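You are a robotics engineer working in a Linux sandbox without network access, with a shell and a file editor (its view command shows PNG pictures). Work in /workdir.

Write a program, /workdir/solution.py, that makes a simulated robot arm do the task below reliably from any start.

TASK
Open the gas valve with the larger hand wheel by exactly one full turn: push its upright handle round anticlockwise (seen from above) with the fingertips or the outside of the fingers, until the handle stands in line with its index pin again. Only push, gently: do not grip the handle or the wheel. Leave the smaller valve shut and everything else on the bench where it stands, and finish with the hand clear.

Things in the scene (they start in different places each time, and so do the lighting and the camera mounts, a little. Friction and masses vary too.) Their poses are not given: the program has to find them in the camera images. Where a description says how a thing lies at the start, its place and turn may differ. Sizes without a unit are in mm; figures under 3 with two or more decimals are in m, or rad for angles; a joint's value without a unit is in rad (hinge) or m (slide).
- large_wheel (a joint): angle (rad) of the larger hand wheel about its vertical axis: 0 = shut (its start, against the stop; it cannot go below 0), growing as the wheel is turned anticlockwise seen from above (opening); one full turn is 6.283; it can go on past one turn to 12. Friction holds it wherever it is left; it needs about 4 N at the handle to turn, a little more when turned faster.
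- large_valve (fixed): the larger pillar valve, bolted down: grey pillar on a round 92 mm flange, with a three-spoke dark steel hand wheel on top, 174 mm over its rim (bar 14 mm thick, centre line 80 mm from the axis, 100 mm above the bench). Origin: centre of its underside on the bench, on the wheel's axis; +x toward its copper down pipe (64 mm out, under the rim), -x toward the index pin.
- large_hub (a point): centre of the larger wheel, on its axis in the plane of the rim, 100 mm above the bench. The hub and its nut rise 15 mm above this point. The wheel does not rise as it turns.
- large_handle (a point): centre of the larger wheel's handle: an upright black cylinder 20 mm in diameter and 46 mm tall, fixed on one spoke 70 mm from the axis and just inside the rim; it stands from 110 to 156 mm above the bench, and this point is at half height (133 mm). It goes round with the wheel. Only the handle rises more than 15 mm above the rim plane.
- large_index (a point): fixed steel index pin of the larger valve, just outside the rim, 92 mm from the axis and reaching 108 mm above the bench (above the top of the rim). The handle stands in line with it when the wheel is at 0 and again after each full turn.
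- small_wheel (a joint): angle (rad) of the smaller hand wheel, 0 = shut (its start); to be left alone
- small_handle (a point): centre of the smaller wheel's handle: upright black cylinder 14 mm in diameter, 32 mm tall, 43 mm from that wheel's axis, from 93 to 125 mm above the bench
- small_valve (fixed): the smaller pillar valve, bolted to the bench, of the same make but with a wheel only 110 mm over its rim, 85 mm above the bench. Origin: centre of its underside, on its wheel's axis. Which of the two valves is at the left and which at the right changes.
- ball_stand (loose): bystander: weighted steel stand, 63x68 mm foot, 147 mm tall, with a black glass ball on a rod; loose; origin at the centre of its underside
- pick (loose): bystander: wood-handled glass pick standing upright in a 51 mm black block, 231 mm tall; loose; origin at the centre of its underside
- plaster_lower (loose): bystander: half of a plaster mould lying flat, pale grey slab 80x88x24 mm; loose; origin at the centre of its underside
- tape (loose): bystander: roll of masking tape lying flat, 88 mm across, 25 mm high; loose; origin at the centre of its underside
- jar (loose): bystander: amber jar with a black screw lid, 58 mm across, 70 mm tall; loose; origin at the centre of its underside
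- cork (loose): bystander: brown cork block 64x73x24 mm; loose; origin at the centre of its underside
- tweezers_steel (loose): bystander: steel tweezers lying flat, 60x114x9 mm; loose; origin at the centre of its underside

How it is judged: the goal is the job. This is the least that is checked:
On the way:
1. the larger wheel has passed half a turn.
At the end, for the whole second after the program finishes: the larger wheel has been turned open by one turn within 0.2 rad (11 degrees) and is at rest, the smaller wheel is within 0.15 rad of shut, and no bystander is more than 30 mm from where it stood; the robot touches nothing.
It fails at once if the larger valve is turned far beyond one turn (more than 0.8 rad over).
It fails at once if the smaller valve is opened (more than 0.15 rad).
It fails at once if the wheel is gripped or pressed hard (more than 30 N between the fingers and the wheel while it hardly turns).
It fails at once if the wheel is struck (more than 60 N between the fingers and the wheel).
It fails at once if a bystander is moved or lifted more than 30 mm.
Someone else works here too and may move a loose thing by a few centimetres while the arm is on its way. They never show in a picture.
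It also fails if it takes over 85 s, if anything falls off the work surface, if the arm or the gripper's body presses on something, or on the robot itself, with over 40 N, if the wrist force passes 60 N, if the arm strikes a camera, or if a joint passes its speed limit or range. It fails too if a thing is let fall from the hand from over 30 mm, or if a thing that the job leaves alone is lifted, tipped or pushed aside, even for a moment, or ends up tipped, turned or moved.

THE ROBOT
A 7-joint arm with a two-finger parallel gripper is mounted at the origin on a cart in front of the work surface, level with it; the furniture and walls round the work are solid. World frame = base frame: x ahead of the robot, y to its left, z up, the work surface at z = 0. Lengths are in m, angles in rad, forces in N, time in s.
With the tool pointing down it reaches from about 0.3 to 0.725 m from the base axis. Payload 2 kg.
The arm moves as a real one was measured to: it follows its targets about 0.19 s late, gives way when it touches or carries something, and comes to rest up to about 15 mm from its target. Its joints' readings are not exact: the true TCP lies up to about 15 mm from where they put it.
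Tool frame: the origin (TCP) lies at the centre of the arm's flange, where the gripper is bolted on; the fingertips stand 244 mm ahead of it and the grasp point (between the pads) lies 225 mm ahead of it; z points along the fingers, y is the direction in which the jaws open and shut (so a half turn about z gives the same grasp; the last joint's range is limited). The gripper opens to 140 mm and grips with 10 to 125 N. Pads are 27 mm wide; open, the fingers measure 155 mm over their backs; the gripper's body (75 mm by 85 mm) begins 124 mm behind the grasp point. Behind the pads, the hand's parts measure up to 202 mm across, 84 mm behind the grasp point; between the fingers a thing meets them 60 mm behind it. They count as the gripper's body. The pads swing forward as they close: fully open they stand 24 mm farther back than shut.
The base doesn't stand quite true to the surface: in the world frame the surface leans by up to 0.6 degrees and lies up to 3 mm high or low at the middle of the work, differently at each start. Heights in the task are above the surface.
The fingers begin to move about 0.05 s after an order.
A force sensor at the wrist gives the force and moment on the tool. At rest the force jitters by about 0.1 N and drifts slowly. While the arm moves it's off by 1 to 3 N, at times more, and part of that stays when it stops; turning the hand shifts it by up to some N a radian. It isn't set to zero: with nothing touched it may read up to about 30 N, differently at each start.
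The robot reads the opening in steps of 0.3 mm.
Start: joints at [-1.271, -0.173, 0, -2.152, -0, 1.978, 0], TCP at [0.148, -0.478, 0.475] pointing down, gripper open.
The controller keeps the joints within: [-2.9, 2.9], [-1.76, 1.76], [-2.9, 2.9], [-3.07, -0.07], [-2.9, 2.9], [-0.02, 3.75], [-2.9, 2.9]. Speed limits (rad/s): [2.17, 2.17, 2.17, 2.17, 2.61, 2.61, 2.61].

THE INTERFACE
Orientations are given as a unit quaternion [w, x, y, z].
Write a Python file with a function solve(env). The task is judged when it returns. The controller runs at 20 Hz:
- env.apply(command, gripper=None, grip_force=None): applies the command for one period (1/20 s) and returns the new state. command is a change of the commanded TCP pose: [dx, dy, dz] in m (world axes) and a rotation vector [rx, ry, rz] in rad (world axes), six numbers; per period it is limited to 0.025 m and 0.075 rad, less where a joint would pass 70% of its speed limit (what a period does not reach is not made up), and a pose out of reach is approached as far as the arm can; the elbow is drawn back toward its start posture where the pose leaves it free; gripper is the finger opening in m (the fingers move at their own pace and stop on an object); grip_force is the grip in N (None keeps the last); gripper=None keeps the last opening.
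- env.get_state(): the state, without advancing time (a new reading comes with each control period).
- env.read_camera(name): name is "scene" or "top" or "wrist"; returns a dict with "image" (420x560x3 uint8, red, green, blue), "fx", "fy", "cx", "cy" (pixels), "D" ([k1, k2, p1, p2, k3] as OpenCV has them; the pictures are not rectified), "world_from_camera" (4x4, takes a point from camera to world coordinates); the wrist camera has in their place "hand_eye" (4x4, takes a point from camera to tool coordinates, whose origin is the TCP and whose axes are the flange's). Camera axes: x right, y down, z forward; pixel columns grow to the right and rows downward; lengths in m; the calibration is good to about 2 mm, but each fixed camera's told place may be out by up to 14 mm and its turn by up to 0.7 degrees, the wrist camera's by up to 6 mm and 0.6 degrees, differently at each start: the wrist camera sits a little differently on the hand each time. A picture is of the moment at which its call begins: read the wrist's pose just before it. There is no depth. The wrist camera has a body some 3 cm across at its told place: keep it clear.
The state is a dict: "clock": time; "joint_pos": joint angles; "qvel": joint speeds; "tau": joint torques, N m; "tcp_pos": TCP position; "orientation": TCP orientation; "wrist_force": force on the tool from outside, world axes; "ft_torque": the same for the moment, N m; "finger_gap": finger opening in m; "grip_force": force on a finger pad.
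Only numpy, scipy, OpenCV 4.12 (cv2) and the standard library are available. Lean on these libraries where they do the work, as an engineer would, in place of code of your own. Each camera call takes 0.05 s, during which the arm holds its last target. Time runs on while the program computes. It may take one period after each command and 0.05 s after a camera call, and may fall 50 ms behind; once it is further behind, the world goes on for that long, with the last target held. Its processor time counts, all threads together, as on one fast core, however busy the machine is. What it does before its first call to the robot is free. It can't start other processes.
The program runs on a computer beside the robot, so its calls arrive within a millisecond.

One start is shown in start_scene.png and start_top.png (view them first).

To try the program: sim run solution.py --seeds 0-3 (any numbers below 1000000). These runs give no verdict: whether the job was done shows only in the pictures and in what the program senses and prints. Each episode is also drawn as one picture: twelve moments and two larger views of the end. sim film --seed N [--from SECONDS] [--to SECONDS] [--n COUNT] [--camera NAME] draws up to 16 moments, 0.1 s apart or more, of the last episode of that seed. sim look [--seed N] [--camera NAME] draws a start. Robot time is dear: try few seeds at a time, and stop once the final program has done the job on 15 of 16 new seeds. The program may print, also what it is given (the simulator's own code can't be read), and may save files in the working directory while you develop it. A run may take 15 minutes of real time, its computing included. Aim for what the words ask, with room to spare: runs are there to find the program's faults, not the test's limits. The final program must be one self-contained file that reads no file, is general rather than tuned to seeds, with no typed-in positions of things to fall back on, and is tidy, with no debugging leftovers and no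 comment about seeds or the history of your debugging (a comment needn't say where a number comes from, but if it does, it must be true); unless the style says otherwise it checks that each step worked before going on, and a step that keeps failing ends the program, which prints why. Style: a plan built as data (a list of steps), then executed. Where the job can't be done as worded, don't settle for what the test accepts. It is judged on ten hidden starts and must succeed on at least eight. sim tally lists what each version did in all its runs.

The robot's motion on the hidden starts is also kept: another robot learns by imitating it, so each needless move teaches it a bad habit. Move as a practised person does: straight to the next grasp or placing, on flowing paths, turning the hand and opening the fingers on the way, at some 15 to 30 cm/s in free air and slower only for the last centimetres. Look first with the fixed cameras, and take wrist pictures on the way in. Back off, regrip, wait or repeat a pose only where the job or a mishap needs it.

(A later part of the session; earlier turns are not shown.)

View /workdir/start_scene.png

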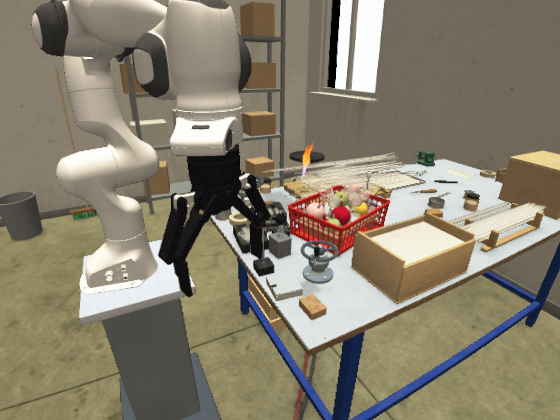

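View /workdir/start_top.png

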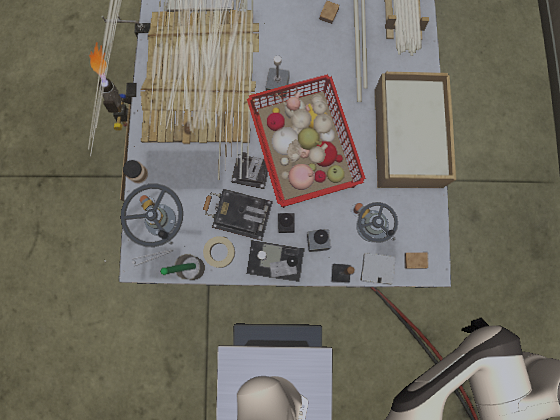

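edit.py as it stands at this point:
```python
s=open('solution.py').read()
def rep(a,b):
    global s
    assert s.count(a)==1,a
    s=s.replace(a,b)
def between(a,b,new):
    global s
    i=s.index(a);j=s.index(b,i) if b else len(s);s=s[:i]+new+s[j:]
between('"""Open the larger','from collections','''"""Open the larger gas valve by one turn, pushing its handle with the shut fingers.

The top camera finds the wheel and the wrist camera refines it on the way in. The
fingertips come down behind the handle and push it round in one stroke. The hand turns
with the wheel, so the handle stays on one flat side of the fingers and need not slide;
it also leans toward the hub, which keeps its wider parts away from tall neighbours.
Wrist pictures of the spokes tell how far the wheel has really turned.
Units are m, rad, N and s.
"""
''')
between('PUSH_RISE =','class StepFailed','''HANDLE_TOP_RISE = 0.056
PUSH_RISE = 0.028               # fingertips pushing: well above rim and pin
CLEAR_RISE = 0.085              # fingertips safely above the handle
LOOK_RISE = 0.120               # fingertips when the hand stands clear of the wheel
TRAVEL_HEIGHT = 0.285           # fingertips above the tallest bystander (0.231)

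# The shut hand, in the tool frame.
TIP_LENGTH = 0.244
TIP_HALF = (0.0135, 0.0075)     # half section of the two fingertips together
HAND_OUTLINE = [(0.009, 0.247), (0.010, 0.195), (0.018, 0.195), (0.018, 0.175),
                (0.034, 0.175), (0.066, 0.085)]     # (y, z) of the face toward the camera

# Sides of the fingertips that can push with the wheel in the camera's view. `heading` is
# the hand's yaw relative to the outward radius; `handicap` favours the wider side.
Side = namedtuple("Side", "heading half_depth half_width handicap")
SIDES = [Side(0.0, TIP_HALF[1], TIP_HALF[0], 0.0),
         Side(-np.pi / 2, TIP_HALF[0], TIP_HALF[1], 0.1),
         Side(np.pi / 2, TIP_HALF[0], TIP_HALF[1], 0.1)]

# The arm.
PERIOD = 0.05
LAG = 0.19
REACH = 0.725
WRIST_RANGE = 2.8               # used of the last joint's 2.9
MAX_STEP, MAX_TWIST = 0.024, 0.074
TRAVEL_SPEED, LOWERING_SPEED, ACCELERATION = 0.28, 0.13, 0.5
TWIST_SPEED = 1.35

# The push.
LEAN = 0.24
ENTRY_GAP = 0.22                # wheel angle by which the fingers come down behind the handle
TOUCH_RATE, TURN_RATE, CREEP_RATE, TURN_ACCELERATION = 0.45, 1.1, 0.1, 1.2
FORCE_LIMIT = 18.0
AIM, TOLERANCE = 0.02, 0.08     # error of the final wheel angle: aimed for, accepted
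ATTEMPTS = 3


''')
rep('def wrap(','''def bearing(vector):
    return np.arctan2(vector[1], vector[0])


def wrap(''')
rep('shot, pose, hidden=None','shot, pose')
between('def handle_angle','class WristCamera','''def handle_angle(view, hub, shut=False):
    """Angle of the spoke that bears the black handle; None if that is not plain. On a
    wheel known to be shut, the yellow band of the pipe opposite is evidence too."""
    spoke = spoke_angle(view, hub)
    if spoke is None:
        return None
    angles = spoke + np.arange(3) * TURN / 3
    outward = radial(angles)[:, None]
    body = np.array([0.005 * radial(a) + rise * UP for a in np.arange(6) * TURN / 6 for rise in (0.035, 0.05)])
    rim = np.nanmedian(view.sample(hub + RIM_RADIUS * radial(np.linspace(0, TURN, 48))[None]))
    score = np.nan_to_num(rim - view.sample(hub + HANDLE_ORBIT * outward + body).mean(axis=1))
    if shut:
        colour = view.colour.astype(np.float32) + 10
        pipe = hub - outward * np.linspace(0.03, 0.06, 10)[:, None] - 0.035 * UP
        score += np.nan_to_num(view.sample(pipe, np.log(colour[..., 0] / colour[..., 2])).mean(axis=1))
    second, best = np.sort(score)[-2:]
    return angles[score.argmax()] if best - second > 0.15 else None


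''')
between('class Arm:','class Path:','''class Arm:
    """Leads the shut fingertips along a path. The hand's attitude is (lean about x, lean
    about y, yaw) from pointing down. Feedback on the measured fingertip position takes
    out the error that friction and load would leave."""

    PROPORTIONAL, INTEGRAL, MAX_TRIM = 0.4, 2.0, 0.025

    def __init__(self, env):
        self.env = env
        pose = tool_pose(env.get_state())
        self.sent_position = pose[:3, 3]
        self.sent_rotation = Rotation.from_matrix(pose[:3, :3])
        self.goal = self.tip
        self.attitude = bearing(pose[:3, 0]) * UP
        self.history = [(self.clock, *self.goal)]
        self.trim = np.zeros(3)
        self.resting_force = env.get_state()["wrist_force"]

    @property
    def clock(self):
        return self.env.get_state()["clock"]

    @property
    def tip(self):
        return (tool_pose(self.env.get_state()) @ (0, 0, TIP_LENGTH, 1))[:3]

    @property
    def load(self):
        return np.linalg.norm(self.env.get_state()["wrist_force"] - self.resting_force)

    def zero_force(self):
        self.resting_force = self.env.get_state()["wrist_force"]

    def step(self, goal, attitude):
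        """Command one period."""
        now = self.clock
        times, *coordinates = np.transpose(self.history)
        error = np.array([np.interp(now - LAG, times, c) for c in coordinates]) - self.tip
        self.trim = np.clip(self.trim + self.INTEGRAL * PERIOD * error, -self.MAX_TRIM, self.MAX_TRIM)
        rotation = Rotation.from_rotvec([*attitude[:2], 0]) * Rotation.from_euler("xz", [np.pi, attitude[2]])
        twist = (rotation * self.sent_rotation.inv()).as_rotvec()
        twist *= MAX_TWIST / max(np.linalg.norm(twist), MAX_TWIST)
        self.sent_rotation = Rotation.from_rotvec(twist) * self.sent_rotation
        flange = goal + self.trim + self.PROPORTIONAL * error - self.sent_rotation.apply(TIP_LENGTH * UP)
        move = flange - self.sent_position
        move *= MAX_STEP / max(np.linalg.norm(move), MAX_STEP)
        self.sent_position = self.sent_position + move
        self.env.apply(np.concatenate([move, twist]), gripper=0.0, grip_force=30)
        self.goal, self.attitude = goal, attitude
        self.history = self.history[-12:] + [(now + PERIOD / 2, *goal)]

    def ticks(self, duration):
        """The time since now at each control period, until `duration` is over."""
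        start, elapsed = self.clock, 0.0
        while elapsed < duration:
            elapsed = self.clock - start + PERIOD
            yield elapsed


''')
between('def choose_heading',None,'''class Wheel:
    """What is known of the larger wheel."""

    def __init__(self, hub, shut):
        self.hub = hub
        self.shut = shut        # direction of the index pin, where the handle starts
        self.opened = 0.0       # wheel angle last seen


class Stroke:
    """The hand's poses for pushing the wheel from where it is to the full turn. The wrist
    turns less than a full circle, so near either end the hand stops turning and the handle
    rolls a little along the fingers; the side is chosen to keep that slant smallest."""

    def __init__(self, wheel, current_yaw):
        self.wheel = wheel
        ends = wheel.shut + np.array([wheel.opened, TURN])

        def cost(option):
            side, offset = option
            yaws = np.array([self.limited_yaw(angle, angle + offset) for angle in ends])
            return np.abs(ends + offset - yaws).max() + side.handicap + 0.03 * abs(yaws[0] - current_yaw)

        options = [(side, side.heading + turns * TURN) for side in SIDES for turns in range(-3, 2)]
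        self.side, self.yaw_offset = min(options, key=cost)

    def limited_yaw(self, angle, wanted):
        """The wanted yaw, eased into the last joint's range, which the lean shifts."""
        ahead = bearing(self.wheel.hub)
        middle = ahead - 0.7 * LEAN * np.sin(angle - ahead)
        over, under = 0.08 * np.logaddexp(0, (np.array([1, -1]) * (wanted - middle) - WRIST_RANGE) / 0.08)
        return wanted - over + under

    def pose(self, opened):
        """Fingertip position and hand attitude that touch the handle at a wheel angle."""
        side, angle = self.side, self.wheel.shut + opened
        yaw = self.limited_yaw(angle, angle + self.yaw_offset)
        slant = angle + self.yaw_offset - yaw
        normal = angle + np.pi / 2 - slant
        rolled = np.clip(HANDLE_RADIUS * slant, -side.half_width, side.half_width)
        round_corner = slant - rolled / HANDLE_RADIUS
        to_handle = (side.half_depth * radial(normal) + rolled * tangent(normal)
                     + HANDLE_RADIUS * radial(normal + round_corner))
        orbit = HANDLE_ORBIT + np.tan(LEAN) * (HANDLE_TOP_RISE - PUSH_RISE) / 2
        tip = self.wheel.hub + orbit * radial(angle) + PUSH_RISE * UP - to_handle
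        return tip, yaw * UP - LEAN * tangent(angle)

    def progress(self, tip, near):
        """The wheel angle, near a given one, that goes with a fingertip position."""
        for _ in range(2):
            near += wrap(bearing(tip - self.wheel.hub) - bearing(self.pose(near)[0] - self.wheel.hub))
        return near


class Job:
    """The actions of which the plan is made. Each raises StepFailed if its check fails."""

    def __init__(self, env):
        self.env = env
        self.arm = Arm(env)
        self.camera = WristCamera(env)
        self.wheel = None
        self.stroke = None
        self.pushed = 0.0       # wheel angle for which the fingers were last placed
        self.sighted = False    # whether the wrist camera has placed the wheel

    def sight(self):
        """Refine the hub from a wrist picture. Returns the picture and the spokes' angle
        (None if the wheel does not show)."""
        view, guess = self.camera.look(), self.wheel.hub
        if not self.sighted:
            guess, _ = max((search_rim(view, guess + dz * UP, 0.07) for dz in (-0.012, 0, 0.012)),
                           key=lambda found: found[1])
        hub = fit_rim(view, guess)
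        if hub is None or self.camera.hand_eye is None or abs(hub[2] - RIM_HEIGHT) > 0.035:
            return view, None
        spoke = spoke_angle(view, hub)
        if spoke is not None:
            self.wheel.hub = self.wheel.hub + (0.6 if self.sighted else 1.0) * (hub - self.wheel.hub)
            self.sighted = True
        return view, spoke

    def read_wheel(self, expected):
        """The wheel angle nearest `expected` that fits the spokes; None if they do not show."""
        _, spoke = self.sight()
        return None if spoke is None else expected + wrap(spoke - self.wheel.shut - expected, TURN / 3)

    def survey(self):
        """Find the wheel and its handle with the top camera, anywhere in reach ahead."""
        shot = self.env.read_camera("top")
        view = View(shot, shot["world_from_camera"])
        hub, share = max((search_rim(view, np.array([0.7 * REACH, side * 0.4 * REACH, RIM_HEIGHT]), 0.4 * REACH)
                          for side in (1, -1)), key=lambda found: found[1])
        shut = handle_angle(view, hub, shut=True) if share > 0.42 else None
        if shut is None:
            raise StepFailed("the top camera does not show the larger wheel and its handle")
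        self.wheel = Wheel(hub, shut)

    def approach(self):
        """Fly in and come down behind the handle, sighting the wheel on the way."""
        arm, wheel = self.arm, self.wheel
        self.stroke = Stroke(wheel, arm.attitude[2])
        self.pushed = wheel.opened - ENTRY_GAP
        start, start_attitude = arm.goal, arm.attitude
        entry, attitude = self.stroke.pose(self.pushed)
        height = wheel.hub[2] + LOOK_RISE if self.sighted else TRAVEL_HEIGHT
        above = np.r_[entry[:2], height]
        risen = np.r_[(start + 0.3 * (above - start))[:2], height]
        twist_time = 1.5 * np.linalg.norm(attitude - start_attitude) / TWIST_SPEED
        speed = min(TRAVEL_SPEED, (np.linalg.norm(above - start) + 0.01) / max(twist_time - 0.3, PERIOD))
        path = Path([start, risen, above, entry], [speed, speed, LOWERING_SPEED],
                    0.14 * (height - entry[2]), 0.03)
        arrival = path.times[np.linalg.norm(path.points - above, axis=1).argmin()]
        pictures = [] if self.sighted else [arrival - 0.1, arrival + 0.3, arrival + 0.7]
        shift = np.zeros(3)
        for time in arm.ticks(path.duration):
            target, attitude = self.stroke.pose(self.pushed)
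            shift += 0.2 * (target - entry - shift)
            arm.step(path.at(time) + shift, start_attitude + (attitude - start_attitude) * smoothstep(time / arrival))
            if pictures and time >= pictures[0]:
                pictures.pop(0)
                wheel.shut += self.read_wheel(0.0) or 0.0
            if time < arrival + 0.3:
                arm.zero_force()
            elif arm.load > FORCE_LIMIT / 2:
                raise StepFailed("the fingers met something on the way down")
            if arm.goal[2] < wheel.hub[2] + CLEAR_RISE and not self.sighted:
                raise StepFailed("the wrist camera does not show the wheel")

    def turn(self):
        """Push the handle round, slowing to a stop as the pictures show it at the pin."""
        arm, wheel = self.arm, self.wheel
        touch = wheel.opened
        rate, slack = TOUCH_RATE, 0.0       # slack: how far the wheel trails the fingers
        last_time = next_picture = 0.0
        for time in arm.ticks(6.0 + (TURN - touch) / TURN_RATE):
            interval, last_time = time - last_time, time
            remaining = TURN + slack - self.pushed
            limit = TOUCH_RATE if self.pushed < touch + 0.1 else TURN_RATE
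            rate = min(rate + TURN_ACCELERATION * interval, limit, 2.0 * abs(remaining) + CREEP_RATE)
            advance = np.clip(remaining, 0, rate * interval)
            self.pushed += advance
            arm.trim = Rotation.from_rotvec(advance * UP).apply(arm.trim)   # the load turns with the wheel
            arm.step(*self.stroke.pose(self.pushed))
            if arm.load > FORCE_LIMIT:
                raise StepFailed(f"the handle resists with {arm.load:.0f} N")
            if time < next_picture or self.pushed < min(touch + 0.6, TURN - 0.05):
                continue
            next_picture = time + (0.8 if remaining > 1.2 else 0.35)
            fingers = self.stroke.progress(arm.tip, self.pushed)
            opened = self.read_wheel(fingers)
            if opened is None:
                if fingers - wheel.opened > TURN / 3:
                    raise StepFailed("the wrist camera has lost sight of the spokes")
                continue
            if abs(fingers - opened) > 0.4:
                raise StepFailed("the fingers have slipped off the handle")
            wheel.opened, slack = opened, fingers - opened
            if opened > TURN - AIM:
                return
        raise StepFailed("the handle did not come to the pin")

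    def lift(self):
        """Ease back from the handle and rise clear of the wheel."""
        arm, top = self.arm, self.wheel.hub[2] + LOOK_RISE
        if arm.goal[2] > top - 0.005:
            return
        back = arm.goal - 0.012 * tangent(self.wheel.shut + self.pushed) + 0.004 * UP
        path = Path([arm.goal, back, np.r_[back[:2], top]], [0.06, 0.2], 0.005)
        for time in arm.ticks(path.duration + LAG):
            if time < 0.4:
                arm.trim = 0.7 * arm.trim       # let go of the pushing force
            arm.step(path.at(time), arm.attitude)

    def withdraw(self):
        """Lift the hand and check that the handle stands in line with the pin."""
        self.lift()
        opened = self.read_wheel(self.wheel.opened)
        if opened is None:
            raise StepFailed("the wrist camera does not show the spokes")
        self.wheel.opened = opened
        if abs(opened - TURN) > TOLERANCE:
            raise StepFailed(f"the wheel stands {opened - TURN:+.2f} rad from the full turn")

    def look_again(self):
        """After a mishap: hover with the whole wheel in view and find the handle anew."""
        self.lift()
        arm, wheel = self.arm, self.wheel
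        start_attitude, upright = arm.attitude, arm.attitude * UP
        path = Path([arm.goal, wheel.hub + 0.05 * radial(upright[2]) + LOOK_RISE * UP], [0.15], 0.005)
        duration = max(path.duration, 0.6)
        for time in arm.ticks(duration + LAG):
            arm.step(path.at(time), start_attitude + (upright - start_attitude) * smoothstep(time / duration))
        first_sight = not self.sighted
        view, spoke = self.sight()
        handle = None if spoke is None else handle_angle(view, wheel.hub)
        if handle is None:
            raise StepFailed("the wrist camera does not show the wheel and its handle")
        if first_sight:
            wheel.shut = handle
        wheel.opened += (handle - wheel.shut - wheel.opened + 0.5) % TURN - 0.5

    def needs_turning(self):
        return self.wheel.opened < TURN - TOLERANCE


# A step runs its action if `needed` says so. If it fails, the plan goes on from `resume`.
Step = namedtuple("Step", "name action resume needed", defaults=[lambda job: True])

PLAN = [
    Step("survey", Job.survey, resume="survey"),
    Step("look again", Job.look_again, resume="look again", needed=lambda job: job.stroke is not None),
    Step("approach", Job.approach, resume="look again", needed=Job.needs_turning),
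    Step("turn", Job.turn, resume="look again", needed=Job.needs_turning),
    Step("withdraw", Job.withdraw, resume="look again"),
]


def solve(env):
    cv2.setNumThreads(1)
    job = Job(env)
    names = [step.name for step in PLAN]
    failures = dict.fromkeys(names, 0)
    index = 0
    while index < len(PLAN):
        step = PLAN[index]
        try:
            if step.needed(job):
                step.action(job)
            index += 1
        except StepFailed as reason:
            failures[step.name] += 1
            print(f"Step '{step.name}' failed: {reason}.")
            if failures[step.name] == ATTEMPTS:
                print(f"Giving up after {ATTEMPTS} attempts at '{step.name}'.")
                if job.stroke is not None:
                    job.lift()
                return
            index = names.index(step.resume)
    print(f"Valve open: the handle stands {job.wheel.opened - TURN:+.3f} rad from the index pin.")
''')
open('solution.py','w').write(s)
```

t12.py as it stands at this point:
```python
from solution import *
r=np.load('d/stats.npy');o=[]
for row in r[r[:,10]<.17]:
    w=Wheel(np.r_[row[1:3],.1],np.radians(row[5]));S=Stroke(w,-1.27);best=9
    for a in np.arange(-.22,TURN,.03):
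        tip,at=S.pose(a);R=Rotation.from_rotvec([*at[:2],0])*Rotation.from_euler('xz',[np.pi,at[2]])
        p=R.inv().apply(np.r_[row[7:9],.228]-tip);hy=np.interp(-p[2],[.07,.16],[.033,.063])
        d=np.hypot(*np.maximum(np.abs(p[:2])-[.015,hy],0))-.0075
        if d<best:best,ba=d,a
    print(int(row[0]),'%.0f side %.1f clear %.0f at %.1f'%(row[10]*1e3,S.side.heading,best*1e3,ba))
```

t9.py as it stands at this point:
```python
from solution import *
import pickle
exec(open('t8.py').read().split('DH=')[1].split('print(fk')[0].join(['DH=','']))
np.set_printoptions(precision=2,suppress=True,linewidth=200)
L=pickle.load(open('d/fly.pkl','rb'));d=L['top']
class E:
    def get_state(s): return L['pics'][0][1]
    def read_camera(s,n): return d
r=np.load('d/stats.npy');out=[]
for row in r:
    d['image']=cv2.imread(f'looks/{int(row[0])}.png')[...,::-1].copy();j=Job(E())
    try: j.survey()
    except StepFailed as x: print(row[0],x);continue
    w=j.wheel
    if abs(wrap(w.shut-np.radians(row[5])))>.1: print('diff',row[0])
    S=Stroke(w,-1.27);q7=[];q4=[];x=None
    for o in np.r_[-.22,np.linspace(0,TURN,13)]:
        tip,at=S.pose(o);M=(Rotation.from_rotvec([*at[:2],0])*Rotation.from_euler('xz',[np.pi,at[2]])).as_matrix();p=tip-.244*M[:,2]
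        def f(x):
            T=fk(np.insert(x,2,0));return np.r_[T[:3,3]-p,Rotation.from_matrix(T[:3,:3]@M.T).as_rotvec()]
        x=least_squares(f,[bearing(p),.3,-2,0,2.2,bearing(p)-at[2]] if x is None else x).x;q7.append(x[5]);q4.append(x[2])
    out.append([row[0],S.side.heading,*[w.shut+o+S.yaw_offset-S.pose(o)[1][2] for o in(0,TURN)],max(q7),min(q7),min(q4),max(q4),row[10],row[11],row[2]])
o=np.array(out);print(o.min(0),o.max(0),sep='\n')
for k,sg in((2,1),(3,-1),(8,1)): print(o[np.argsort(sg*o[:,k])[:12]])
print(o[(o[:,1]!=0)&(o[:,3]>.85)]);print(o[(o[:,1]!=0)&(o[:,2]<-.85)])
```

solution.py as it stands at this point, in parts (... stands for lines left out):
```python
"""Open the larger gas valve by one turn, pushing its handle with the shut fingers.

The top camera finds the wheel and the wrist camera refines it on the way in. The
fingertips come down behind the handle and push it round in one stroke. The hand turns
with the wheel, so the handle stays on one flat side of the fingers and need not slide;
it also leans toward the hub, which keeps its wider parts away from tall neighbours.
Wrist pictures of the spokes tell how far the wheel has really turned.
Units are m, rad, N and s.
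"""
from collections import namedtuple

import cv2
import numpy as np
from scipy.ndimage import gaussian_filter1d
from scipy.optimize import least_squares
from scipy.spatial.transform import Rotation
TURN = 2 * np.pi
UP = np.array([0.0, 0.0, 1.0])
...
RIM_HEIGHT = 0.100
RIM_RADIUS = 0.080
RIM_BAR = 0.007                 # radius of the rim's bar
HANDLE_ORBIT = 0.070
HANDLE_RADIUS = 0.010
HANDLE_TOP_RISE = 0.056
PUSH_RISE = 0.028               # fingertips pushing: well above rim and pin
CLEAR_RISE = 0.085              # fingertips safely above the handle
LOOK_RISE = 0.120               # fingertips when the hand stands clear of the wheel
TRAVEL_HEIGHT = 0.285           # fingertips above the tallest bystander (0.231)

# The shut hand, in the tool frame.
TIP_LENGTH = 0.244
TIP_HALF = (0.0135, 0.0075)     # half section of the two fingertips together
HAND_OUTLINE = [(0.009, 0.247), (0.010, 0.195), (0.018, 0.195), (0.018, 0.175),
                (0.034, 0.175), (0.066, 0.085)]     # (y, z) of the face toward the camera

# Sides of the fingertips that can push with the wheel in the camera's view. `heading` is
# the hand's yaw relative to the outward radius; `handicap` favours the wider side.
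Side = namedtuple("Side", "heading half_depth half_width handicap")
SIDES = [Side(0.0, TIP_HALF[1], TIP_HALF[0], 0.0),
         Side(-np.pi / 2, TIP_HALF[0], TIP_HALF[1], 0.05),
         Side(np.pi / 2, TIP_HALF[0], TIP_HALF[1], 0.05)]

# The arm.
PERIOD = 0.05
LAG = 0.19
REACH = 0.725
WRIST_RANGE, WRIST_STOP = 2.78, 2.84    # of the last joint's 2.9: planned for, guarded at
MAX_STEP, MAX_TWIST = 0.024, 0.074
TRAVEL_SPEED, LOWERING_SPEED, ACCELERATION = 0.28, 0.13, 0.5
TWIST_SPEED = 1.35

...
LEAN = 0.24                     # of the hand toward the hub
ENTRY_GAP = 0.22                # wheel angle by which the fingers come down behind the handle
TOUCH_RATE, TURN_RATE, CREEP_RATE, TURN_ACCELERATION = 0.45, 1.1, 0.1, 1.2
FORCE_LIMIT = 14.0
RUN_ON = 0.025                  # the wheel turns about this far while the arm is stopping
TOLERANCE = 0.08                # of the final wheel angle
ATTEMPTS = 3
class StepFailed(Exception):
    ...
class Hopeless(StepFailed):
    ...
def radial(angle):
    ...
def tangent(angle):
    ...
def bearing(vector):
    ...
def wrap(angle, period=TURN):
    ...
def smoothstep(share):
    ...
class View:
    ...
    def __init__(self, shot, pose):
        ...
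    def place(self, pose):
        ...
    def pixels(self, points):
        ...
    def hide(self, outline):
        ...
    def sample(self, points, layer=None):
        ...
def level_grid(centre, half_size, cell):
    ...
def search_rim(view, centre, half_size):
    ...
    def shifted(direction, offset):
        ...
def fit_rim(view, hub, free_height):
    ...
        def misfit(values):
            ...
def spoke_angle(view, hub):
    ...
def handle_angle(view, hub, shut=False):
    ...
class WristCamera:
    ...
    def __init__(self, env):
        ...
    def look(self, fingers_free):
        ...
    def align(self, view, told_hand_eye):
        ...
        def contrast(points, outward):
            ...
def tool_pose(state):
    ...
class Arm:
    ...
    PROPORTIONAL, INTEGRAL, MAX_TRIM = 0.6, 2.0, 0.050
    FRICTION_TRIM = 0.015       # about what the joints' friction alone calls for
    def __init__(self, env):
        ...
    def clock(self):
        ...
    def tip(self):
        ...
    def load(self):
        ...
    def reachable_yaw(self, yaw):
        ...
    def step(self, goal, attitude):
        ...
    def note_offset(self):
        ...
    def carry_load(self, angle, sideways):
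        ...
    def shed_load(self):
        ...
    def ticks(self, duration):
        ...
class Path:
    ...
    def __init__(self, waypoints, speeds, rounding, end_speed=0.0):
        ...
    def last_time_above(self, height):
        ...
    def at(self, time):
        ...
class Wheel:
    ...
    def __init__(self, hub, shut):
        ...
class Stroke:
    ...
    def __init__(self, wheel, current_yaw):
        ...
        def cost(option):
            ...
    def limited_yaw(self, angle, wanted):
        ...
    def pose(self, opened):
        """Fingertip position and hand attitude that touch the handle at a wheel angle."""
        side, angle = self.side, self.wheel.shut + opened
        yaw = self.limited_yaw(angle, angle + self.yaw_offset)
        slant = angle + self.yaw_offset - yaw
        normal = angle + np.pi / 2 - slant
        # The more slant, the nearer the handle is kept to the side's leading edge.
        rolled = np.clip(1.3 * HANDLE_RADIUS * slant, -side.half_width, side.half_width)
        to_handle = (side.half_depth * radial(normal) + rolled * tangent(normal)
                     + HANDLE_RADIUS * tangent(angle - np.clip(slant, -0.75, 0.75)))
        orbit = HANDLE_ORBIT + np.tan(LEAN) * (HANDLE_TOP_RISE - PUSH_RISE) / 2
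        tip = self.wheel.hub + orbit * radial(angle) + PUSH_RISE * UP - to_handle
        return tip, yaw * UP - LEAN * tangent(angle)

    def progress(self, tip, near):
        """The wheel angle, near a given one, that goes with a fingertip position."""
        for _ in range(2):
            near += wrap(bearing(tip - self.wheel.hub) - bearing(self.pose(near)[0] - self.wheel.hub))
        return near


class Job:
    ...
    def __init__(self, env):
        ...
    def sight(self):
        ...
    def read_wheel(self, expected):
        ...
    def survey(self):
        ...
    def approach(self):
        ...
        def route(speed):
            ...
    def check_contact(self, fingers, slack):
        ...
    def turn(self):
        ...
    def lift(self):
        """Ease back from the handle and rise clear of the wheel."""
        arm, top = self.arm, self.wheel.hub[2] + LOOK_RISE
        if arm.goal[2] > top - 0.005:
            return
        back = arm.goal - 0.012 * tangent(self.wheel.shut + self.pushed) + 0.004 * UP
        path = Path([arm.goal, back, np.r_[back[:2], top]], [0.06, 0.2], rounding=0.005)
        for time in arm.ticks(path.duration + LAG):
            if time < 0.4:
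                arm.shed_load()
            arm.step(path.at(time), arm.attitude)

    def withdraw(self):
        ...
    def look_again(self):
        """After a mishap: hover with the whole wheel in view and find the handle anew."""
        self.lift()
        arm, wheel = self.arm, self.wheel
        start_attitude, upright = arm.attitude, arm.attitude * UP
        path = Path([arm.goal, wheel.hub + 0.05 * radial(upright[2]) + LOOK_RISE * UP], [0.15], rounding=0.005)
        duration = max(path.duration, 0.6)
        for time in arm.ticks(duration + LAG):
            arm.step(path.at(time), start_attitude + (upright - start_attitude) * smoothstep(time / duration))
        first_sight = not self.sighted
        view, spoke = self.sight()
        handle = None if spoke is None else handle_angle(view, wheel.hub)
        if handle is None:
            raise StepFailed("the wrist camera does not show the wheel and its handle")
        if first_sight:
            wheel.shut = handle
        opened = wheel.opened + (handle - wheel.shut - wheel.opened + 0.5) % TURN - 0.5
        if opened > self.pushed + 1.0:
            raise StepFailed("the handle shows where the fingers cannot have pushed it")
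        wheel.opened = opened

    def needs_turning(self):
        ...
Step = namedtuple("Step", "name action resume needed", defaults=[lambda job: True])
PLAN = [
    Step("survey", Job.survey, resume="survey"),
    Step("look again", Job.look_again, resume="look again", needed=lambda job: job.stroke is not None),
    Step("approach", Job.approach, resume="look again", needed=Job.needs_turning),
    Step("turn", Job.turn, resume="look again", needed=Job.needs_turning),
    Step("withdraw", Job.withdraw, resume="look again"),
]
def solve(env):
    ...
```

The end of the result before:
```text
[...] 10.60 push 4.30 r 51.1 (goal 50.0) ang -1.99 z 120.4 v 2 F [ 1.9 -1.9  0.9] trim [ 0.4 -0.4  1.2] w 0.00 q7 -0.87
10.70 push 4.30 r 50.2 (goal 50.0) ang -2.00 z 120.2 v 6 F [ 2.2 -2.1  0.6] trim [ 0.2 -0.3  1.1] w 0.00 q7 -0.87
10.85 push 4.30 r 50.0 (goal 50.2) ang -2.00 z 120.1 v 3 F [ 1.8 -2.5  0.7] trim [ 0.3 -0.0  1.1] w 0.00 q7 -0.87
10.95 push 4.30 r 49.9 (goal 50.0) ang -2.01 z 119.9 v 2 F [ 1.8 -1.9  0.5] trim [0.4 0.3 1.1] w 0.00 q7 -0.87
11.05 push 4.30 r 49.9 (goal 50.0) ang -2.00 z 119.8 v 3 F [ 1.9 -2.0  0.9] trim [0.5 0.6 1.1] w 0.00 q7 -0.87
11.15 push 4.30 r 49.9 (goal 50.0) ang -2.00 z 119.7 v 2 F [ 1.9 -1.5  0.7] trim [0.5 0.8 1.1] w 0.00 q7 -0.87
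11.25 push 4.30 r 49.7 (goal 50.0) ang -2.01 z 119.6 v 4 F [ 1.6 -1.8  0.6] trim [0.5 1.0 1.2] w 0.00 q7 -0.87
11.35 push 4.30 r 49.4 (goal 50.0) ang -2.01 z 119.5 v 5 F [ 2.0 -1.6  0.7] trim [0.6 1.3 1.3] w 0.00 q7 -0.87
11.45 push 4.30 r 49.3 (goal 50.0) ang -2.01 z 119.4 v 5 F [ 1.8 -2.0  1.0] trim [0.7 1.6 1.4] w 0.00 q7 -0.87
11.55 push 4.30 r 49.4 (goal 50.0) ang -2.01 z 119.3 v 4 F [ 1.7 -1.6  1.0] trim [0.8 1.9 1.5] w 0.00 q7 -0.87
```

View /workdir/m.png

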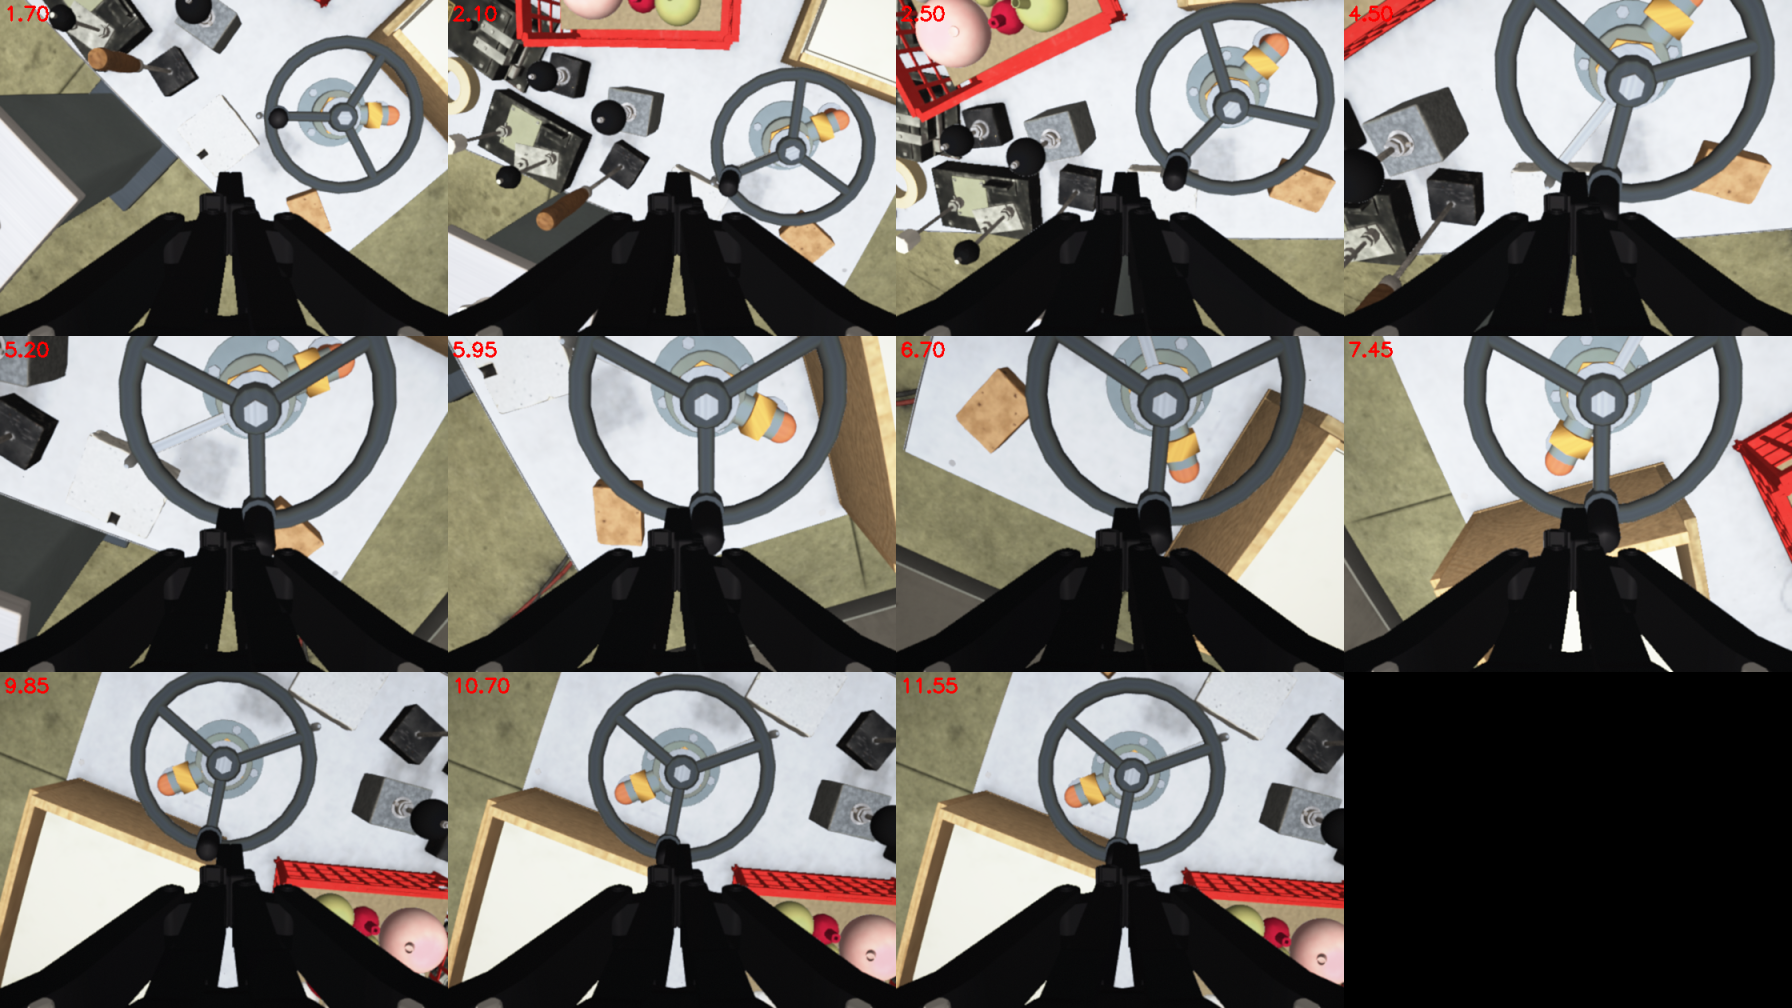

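```bash
cd /workdir; cat > t14.py <<'E'
from solution import *
import pickle
L=pickle.load(open('d/r1799216842677.pkl','rb'))
P=[e for e in L if e[0]=='pic' and e[1]=='wrist'];V=[]
for e in P:
    he=e[3]['hand_eye'].copy();he[:2,3]+=[.0044,-.0024];V.append(View(e[3],tool_pose(e[2])@he))
hub=np.array([.520,-.344,.096]);rows=[]
for z in(.12,.13,.14):
  r=[]
  for k in(1,7,8):
    g=level_grid(np.r_[hub[:2]+[.07,.0],z-.004],.13,.0005)[::-1,::-1]
    im=V[k].sample(g,V[k].colour.astype(np.float32));im=np.nan_to_num(im).astype(np.uint8)[...,::-1].copy()
    for d in(.08,.09,.1,.11): cv2.line(im,(0,int(260+(.07-d)/.0005)),(520,int(260+(.07-d)/.0005)),(0,0,255))
    r.append(im[100:330])
  rows.append(np.hstack(r))
cv2.imwrite('m.png',np.vstack(rows))
def und(v,k,uv):
    c=P[k][3];return cv2.undistortPoints(np.array([[uv]],float),v.matrix,c['D'],P=v.matrix)[0,0]
for obs in([(1,(419,71)),(7,(436,227)),(0,(482,37))],[(8,(41,151)),(7,(110,309))]):
    r=least_squares(lambda p:np.concatenate([V[k].pixels(p)-und(V[k],k,uv) for k,uv in obs]),[.6,-.3,.1]);print(r.x-hub,r.fun)
E
python3 t14.py
```

View /workdir/m.png

```text
[0.08398359 0.0402389  0.02795714] [ 3.84016425  1.57461608 -1.15512202  1.51324478 -5.71689622 -3.72268697]
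[ 0.08863564 -0.15084818  0.02137913] [ 0.99857574  2.5101928  -2.00370271 -1.00824735]
```

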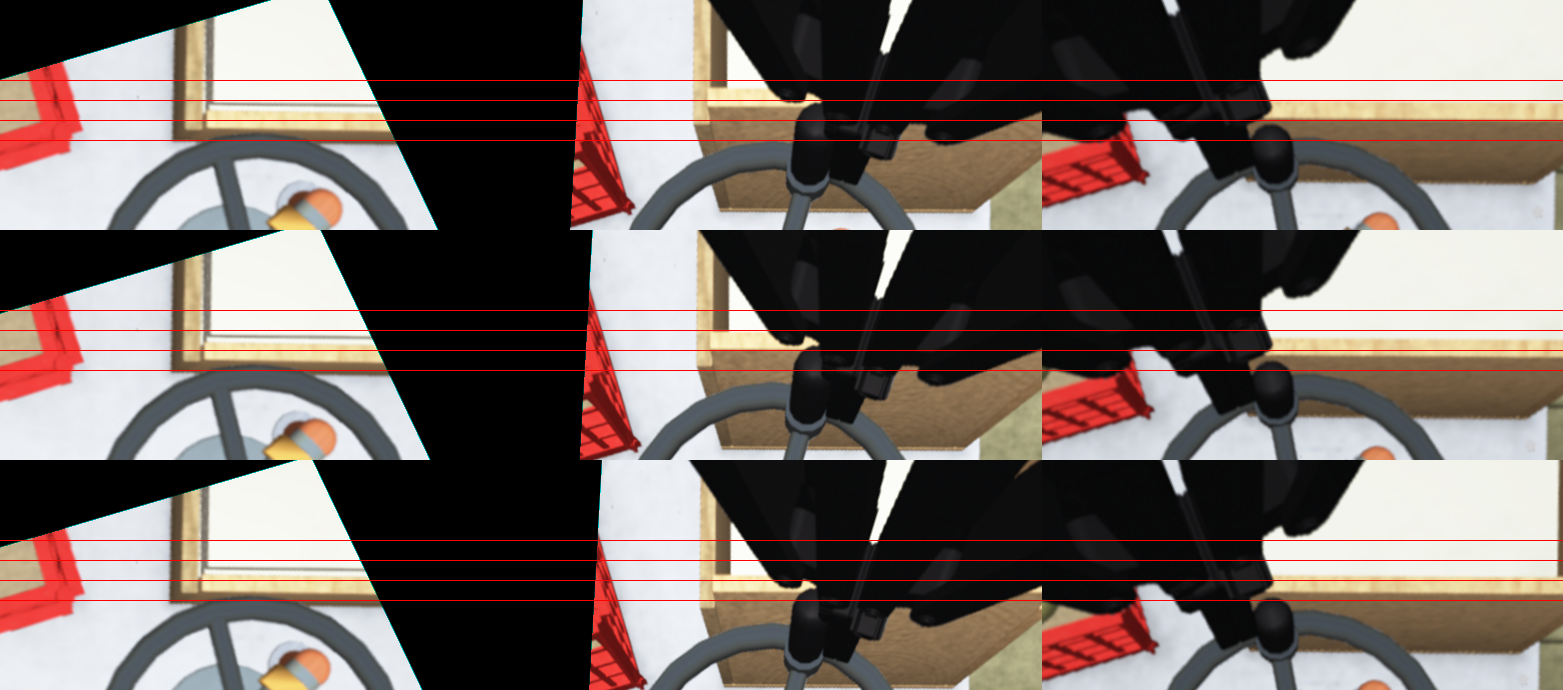

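```bash
cd /workdir; cat > edit6.py <<'E'
exec(open('edit.py').read().split("between('\"\"\"Open")[0])
between("# Sides of the fingertips","# The arm.",'''# Sides of the fingertips that can push with the wheel in the camera's view. `heading` is
# the hand's yaw relative to the outward radius. `outward` shifts the fingertips from the
# handle's orbit, such that they stay inside the rim: tall things may stand right beside it.
# `handicap` favours the wider side.
Side = namedtuple("Side", "heading half_depth half_width outward handicap")
SIDES = [Side(0.0, TIP_HALF[1], TIP_HALF[0], -0.002, 0.0),
         Side(-np.pi / 2, TIP_HALF[0], TIP_HALF[1], 0.003, 0.05),
         Side(np.pi / 2, TIP_HALF[0], TIP_HALF[1], 0.003, 0.05)]

''')
between('''        yaw = self.limited_yaw(angle, angle + self.yaw_offset)''','    def progress','''        trail = np.arcsin((side.half_depth + HANDLE_RADIUS) / HANDLE_ORBIT)     # fingers behind handle
        yaw = self.limited_yaw(angle, angle - trail + self.yaw_offset)
        slant = angle + self.yaw_offset - yaw
        normal = angle + np.pi / 2 - slant
        # The more slant, the nearer the handle is kept to the side's leading edge.
        rolled = np.clip(1.3 * HANDLE_RADIUS * (slant - trail), -side.half_width, side.half_width)
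        to_handle = (side.half_depth * radial(normal) + rolled * tangent(normal)
                     + HANDLE_RADIUS * tangent(angle - np.clip(slant, -0.75, 0.75)))
        # Under much slant the contact is at the edge of the leaning fingers, whichever side it is.
        edge_shift = np.tan(LEAN) * (HANDLE_TOP_RISE - PUSH_RISE) / 2
        outward = side.outward + (edge_shift - side.outward) * smoothstep(abs(slant - trail))
        tip = self.wheel.hub + (HANDLE_ORBIT + outward) * radial(angle) + PUSH_RISE * UP - to_handle
        return tip, yaw * UP - LEAN * tangent(angle - trail)

''')
rep('''        back = arm.goal - 0.012 * tangent(self.wheel.shut + self.pushed) + 0.004 * UP
        path = Path([arm.goal, back,''','''        start = arm.tip
        back = start - 0.012 * tangent(bearing(start - self.wheel.hub)) + 0.004 * UP
        path = Path([start, back,''')
rep('''        path = Path([arm.goal, wheel.hub + 0.05 * radial(upright[2]) + LOOK_RISE * UP], [0.15], rounding=0.005)
''','''        # Of two viewpoints, the farther from the fingers: they are at the handle, or at
        # the viewpoint that has just failed.
        viewpoints = wheel.hub + 0.06 * radial(upright[2] + np.array([-0.7, 0.7])) + LOOK_RISE * UP
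        viewpoint = max(viewpoints, key=lambda point: np.linalg.norm(point - arm.goal))
        path = Path([arm.goal, viewpoint], [0.15], rounding=0.005)
''')
rep('''it also leans toward the hub, which keeps its wider parts away from tall neighbours.''','''it also leans toward the hub, which keeps its wider parts away from tall neighbours.''')
open('solution.py','w').write(s)
E
python3 edit6.py; python3 t12.py | sort -k6 -n | head -5; cat > t15.py <<'E'
from solution import *
import pickle
r=np.load('d/stats.npy');d=pickle.load(open('d/fly.pkl','rb'))['top'];o=[]
for row in r[r[:,2]<0]:
    d['image']=cv2.imread(f'looks/{int(row[0])}.png')[...,::-1].copy();v=View(d,d['world_from_camera'])
    w=Wheel(np.r_[row[1:3],.1],np.radians(row[5]));S=Stroke(w,-1.27)
    g=level_grid(w.hub+.03*UP,.16,.001);c=np.nan_to_num(v.sample(g,v.colour.astype(np.float32)))+10
    rr=np.linalg.norm(g[...,:2]-w.hub[:2],axis=-1)
    red=g[(c[...,0]>2.2*c[...,1])&(rr>.085)&(g[...,0]>w.hub[0])][:,:2]
    lum=c.mean(-1);wood=(c[...,0]>1.35*c[...,2])&(lum>115)&(rr>.08)&(g[...,0]>w.hub[0]+.07)
    rows=np.where(wood.sum(1)>60)[0]
    box=g[rows[0],wood[rows[0]:rows[0]+6].any(0),:2] if len(rows) else np.zeros((0,2))
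    C=[]
    for a in np.arange(-.22,TURN,.03):
        tip,at=S.pose(a)
        C+=[tip+sx*.0135*radial(at[2])+sy*.0075*tangent(at[2]) for sx in(1,-1) for sy in(1,-1)]
    C=np.array(C)[:,:2];D=lambda Q:(np.linalg.norm(C[:,None]-Q,axis=-1).min()*1e3,np.linalg.norm(Q-w.hub[:2],axis=1).min()*1e3) if len(Q) else (999,999)
    rad=np.linalg.norm(C-w.hub[:2],axis=1)*1e3
    o.append([row[0],S.side.heading,row[5],*D(box),*D(red),np.median(rad.reshape(-1,4).max(1)),rad.max()])
o=np.array(o);np.set_printoptions(precision=1,suppress=True,linewidth=200);print(len(o));print(o[o[:,3].argsort()[:12]]);print(o[o[:,5].argsort()[:5]])
E
python3 t15.py
```

```text
94 123 side 0.0 clear 22 at 0.6
132 122 side -1.6 clear 28 at 4.9
78 123 side -1.6 clear 30 at 4.5
118 128 side 0.0 clear 36 at -0.2
142 129 side -1.6 clear 36 at 4.6
93
[[ 27.    0.  154.    0.4  80.   20.1  99.8  79.7  90.6]
 [ 29.    0.  140.    3.3  83.   20.1  99.8  79.7  92.2]
 [166.    0.  140.    4.3  84.   26.3 106.1  79.7  92.4]
 [ 18.    0.  122.    4.3  84.   28.7 108.5  79.7  93.9]
 [159.    0.  148.    4.3  84.   36.5 116.2  79.7  90.8]
 [ 65.    0.  140.    5.3  85.   29.3 109.   79.7  92.3]
 [161.    0.  194.    5.3  85.   32.6 112.3  79.7  82.7]
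 [ 85.    0.  172.    7.3  87.   25.1 104.8  79.7  86.5]
 [ 58.    0.  140.    9.3  89.  999.  999.   79.7  91.4]
 [ 71.    0.  194.   13.3  93.  999.  999.   79.7  82.8]
 [ 31.    0.  160.   16.3  96.   69.8 149.5  79.7  88.2]
 [130.    0.  162.   17.3  97.  999.  999.   79.7  87.3]]
[[ 29.    0.  140.    3.3  83.   20.1  99.8  79.7  92.2]
 [ 27.    0.  154.    0.4  80.   20.1  99.8  79.7  90.6]
 [ 85.    0.  172.    7.3  87.   25.1 104.8  79.7  86.5]
 [166.    0.  140.    4.3  84.   26.3 106.1  79.7  92.4]
 [ 18.    0.  122.    4.3  84.   28.7 108.5  79.7  93.9]]
```

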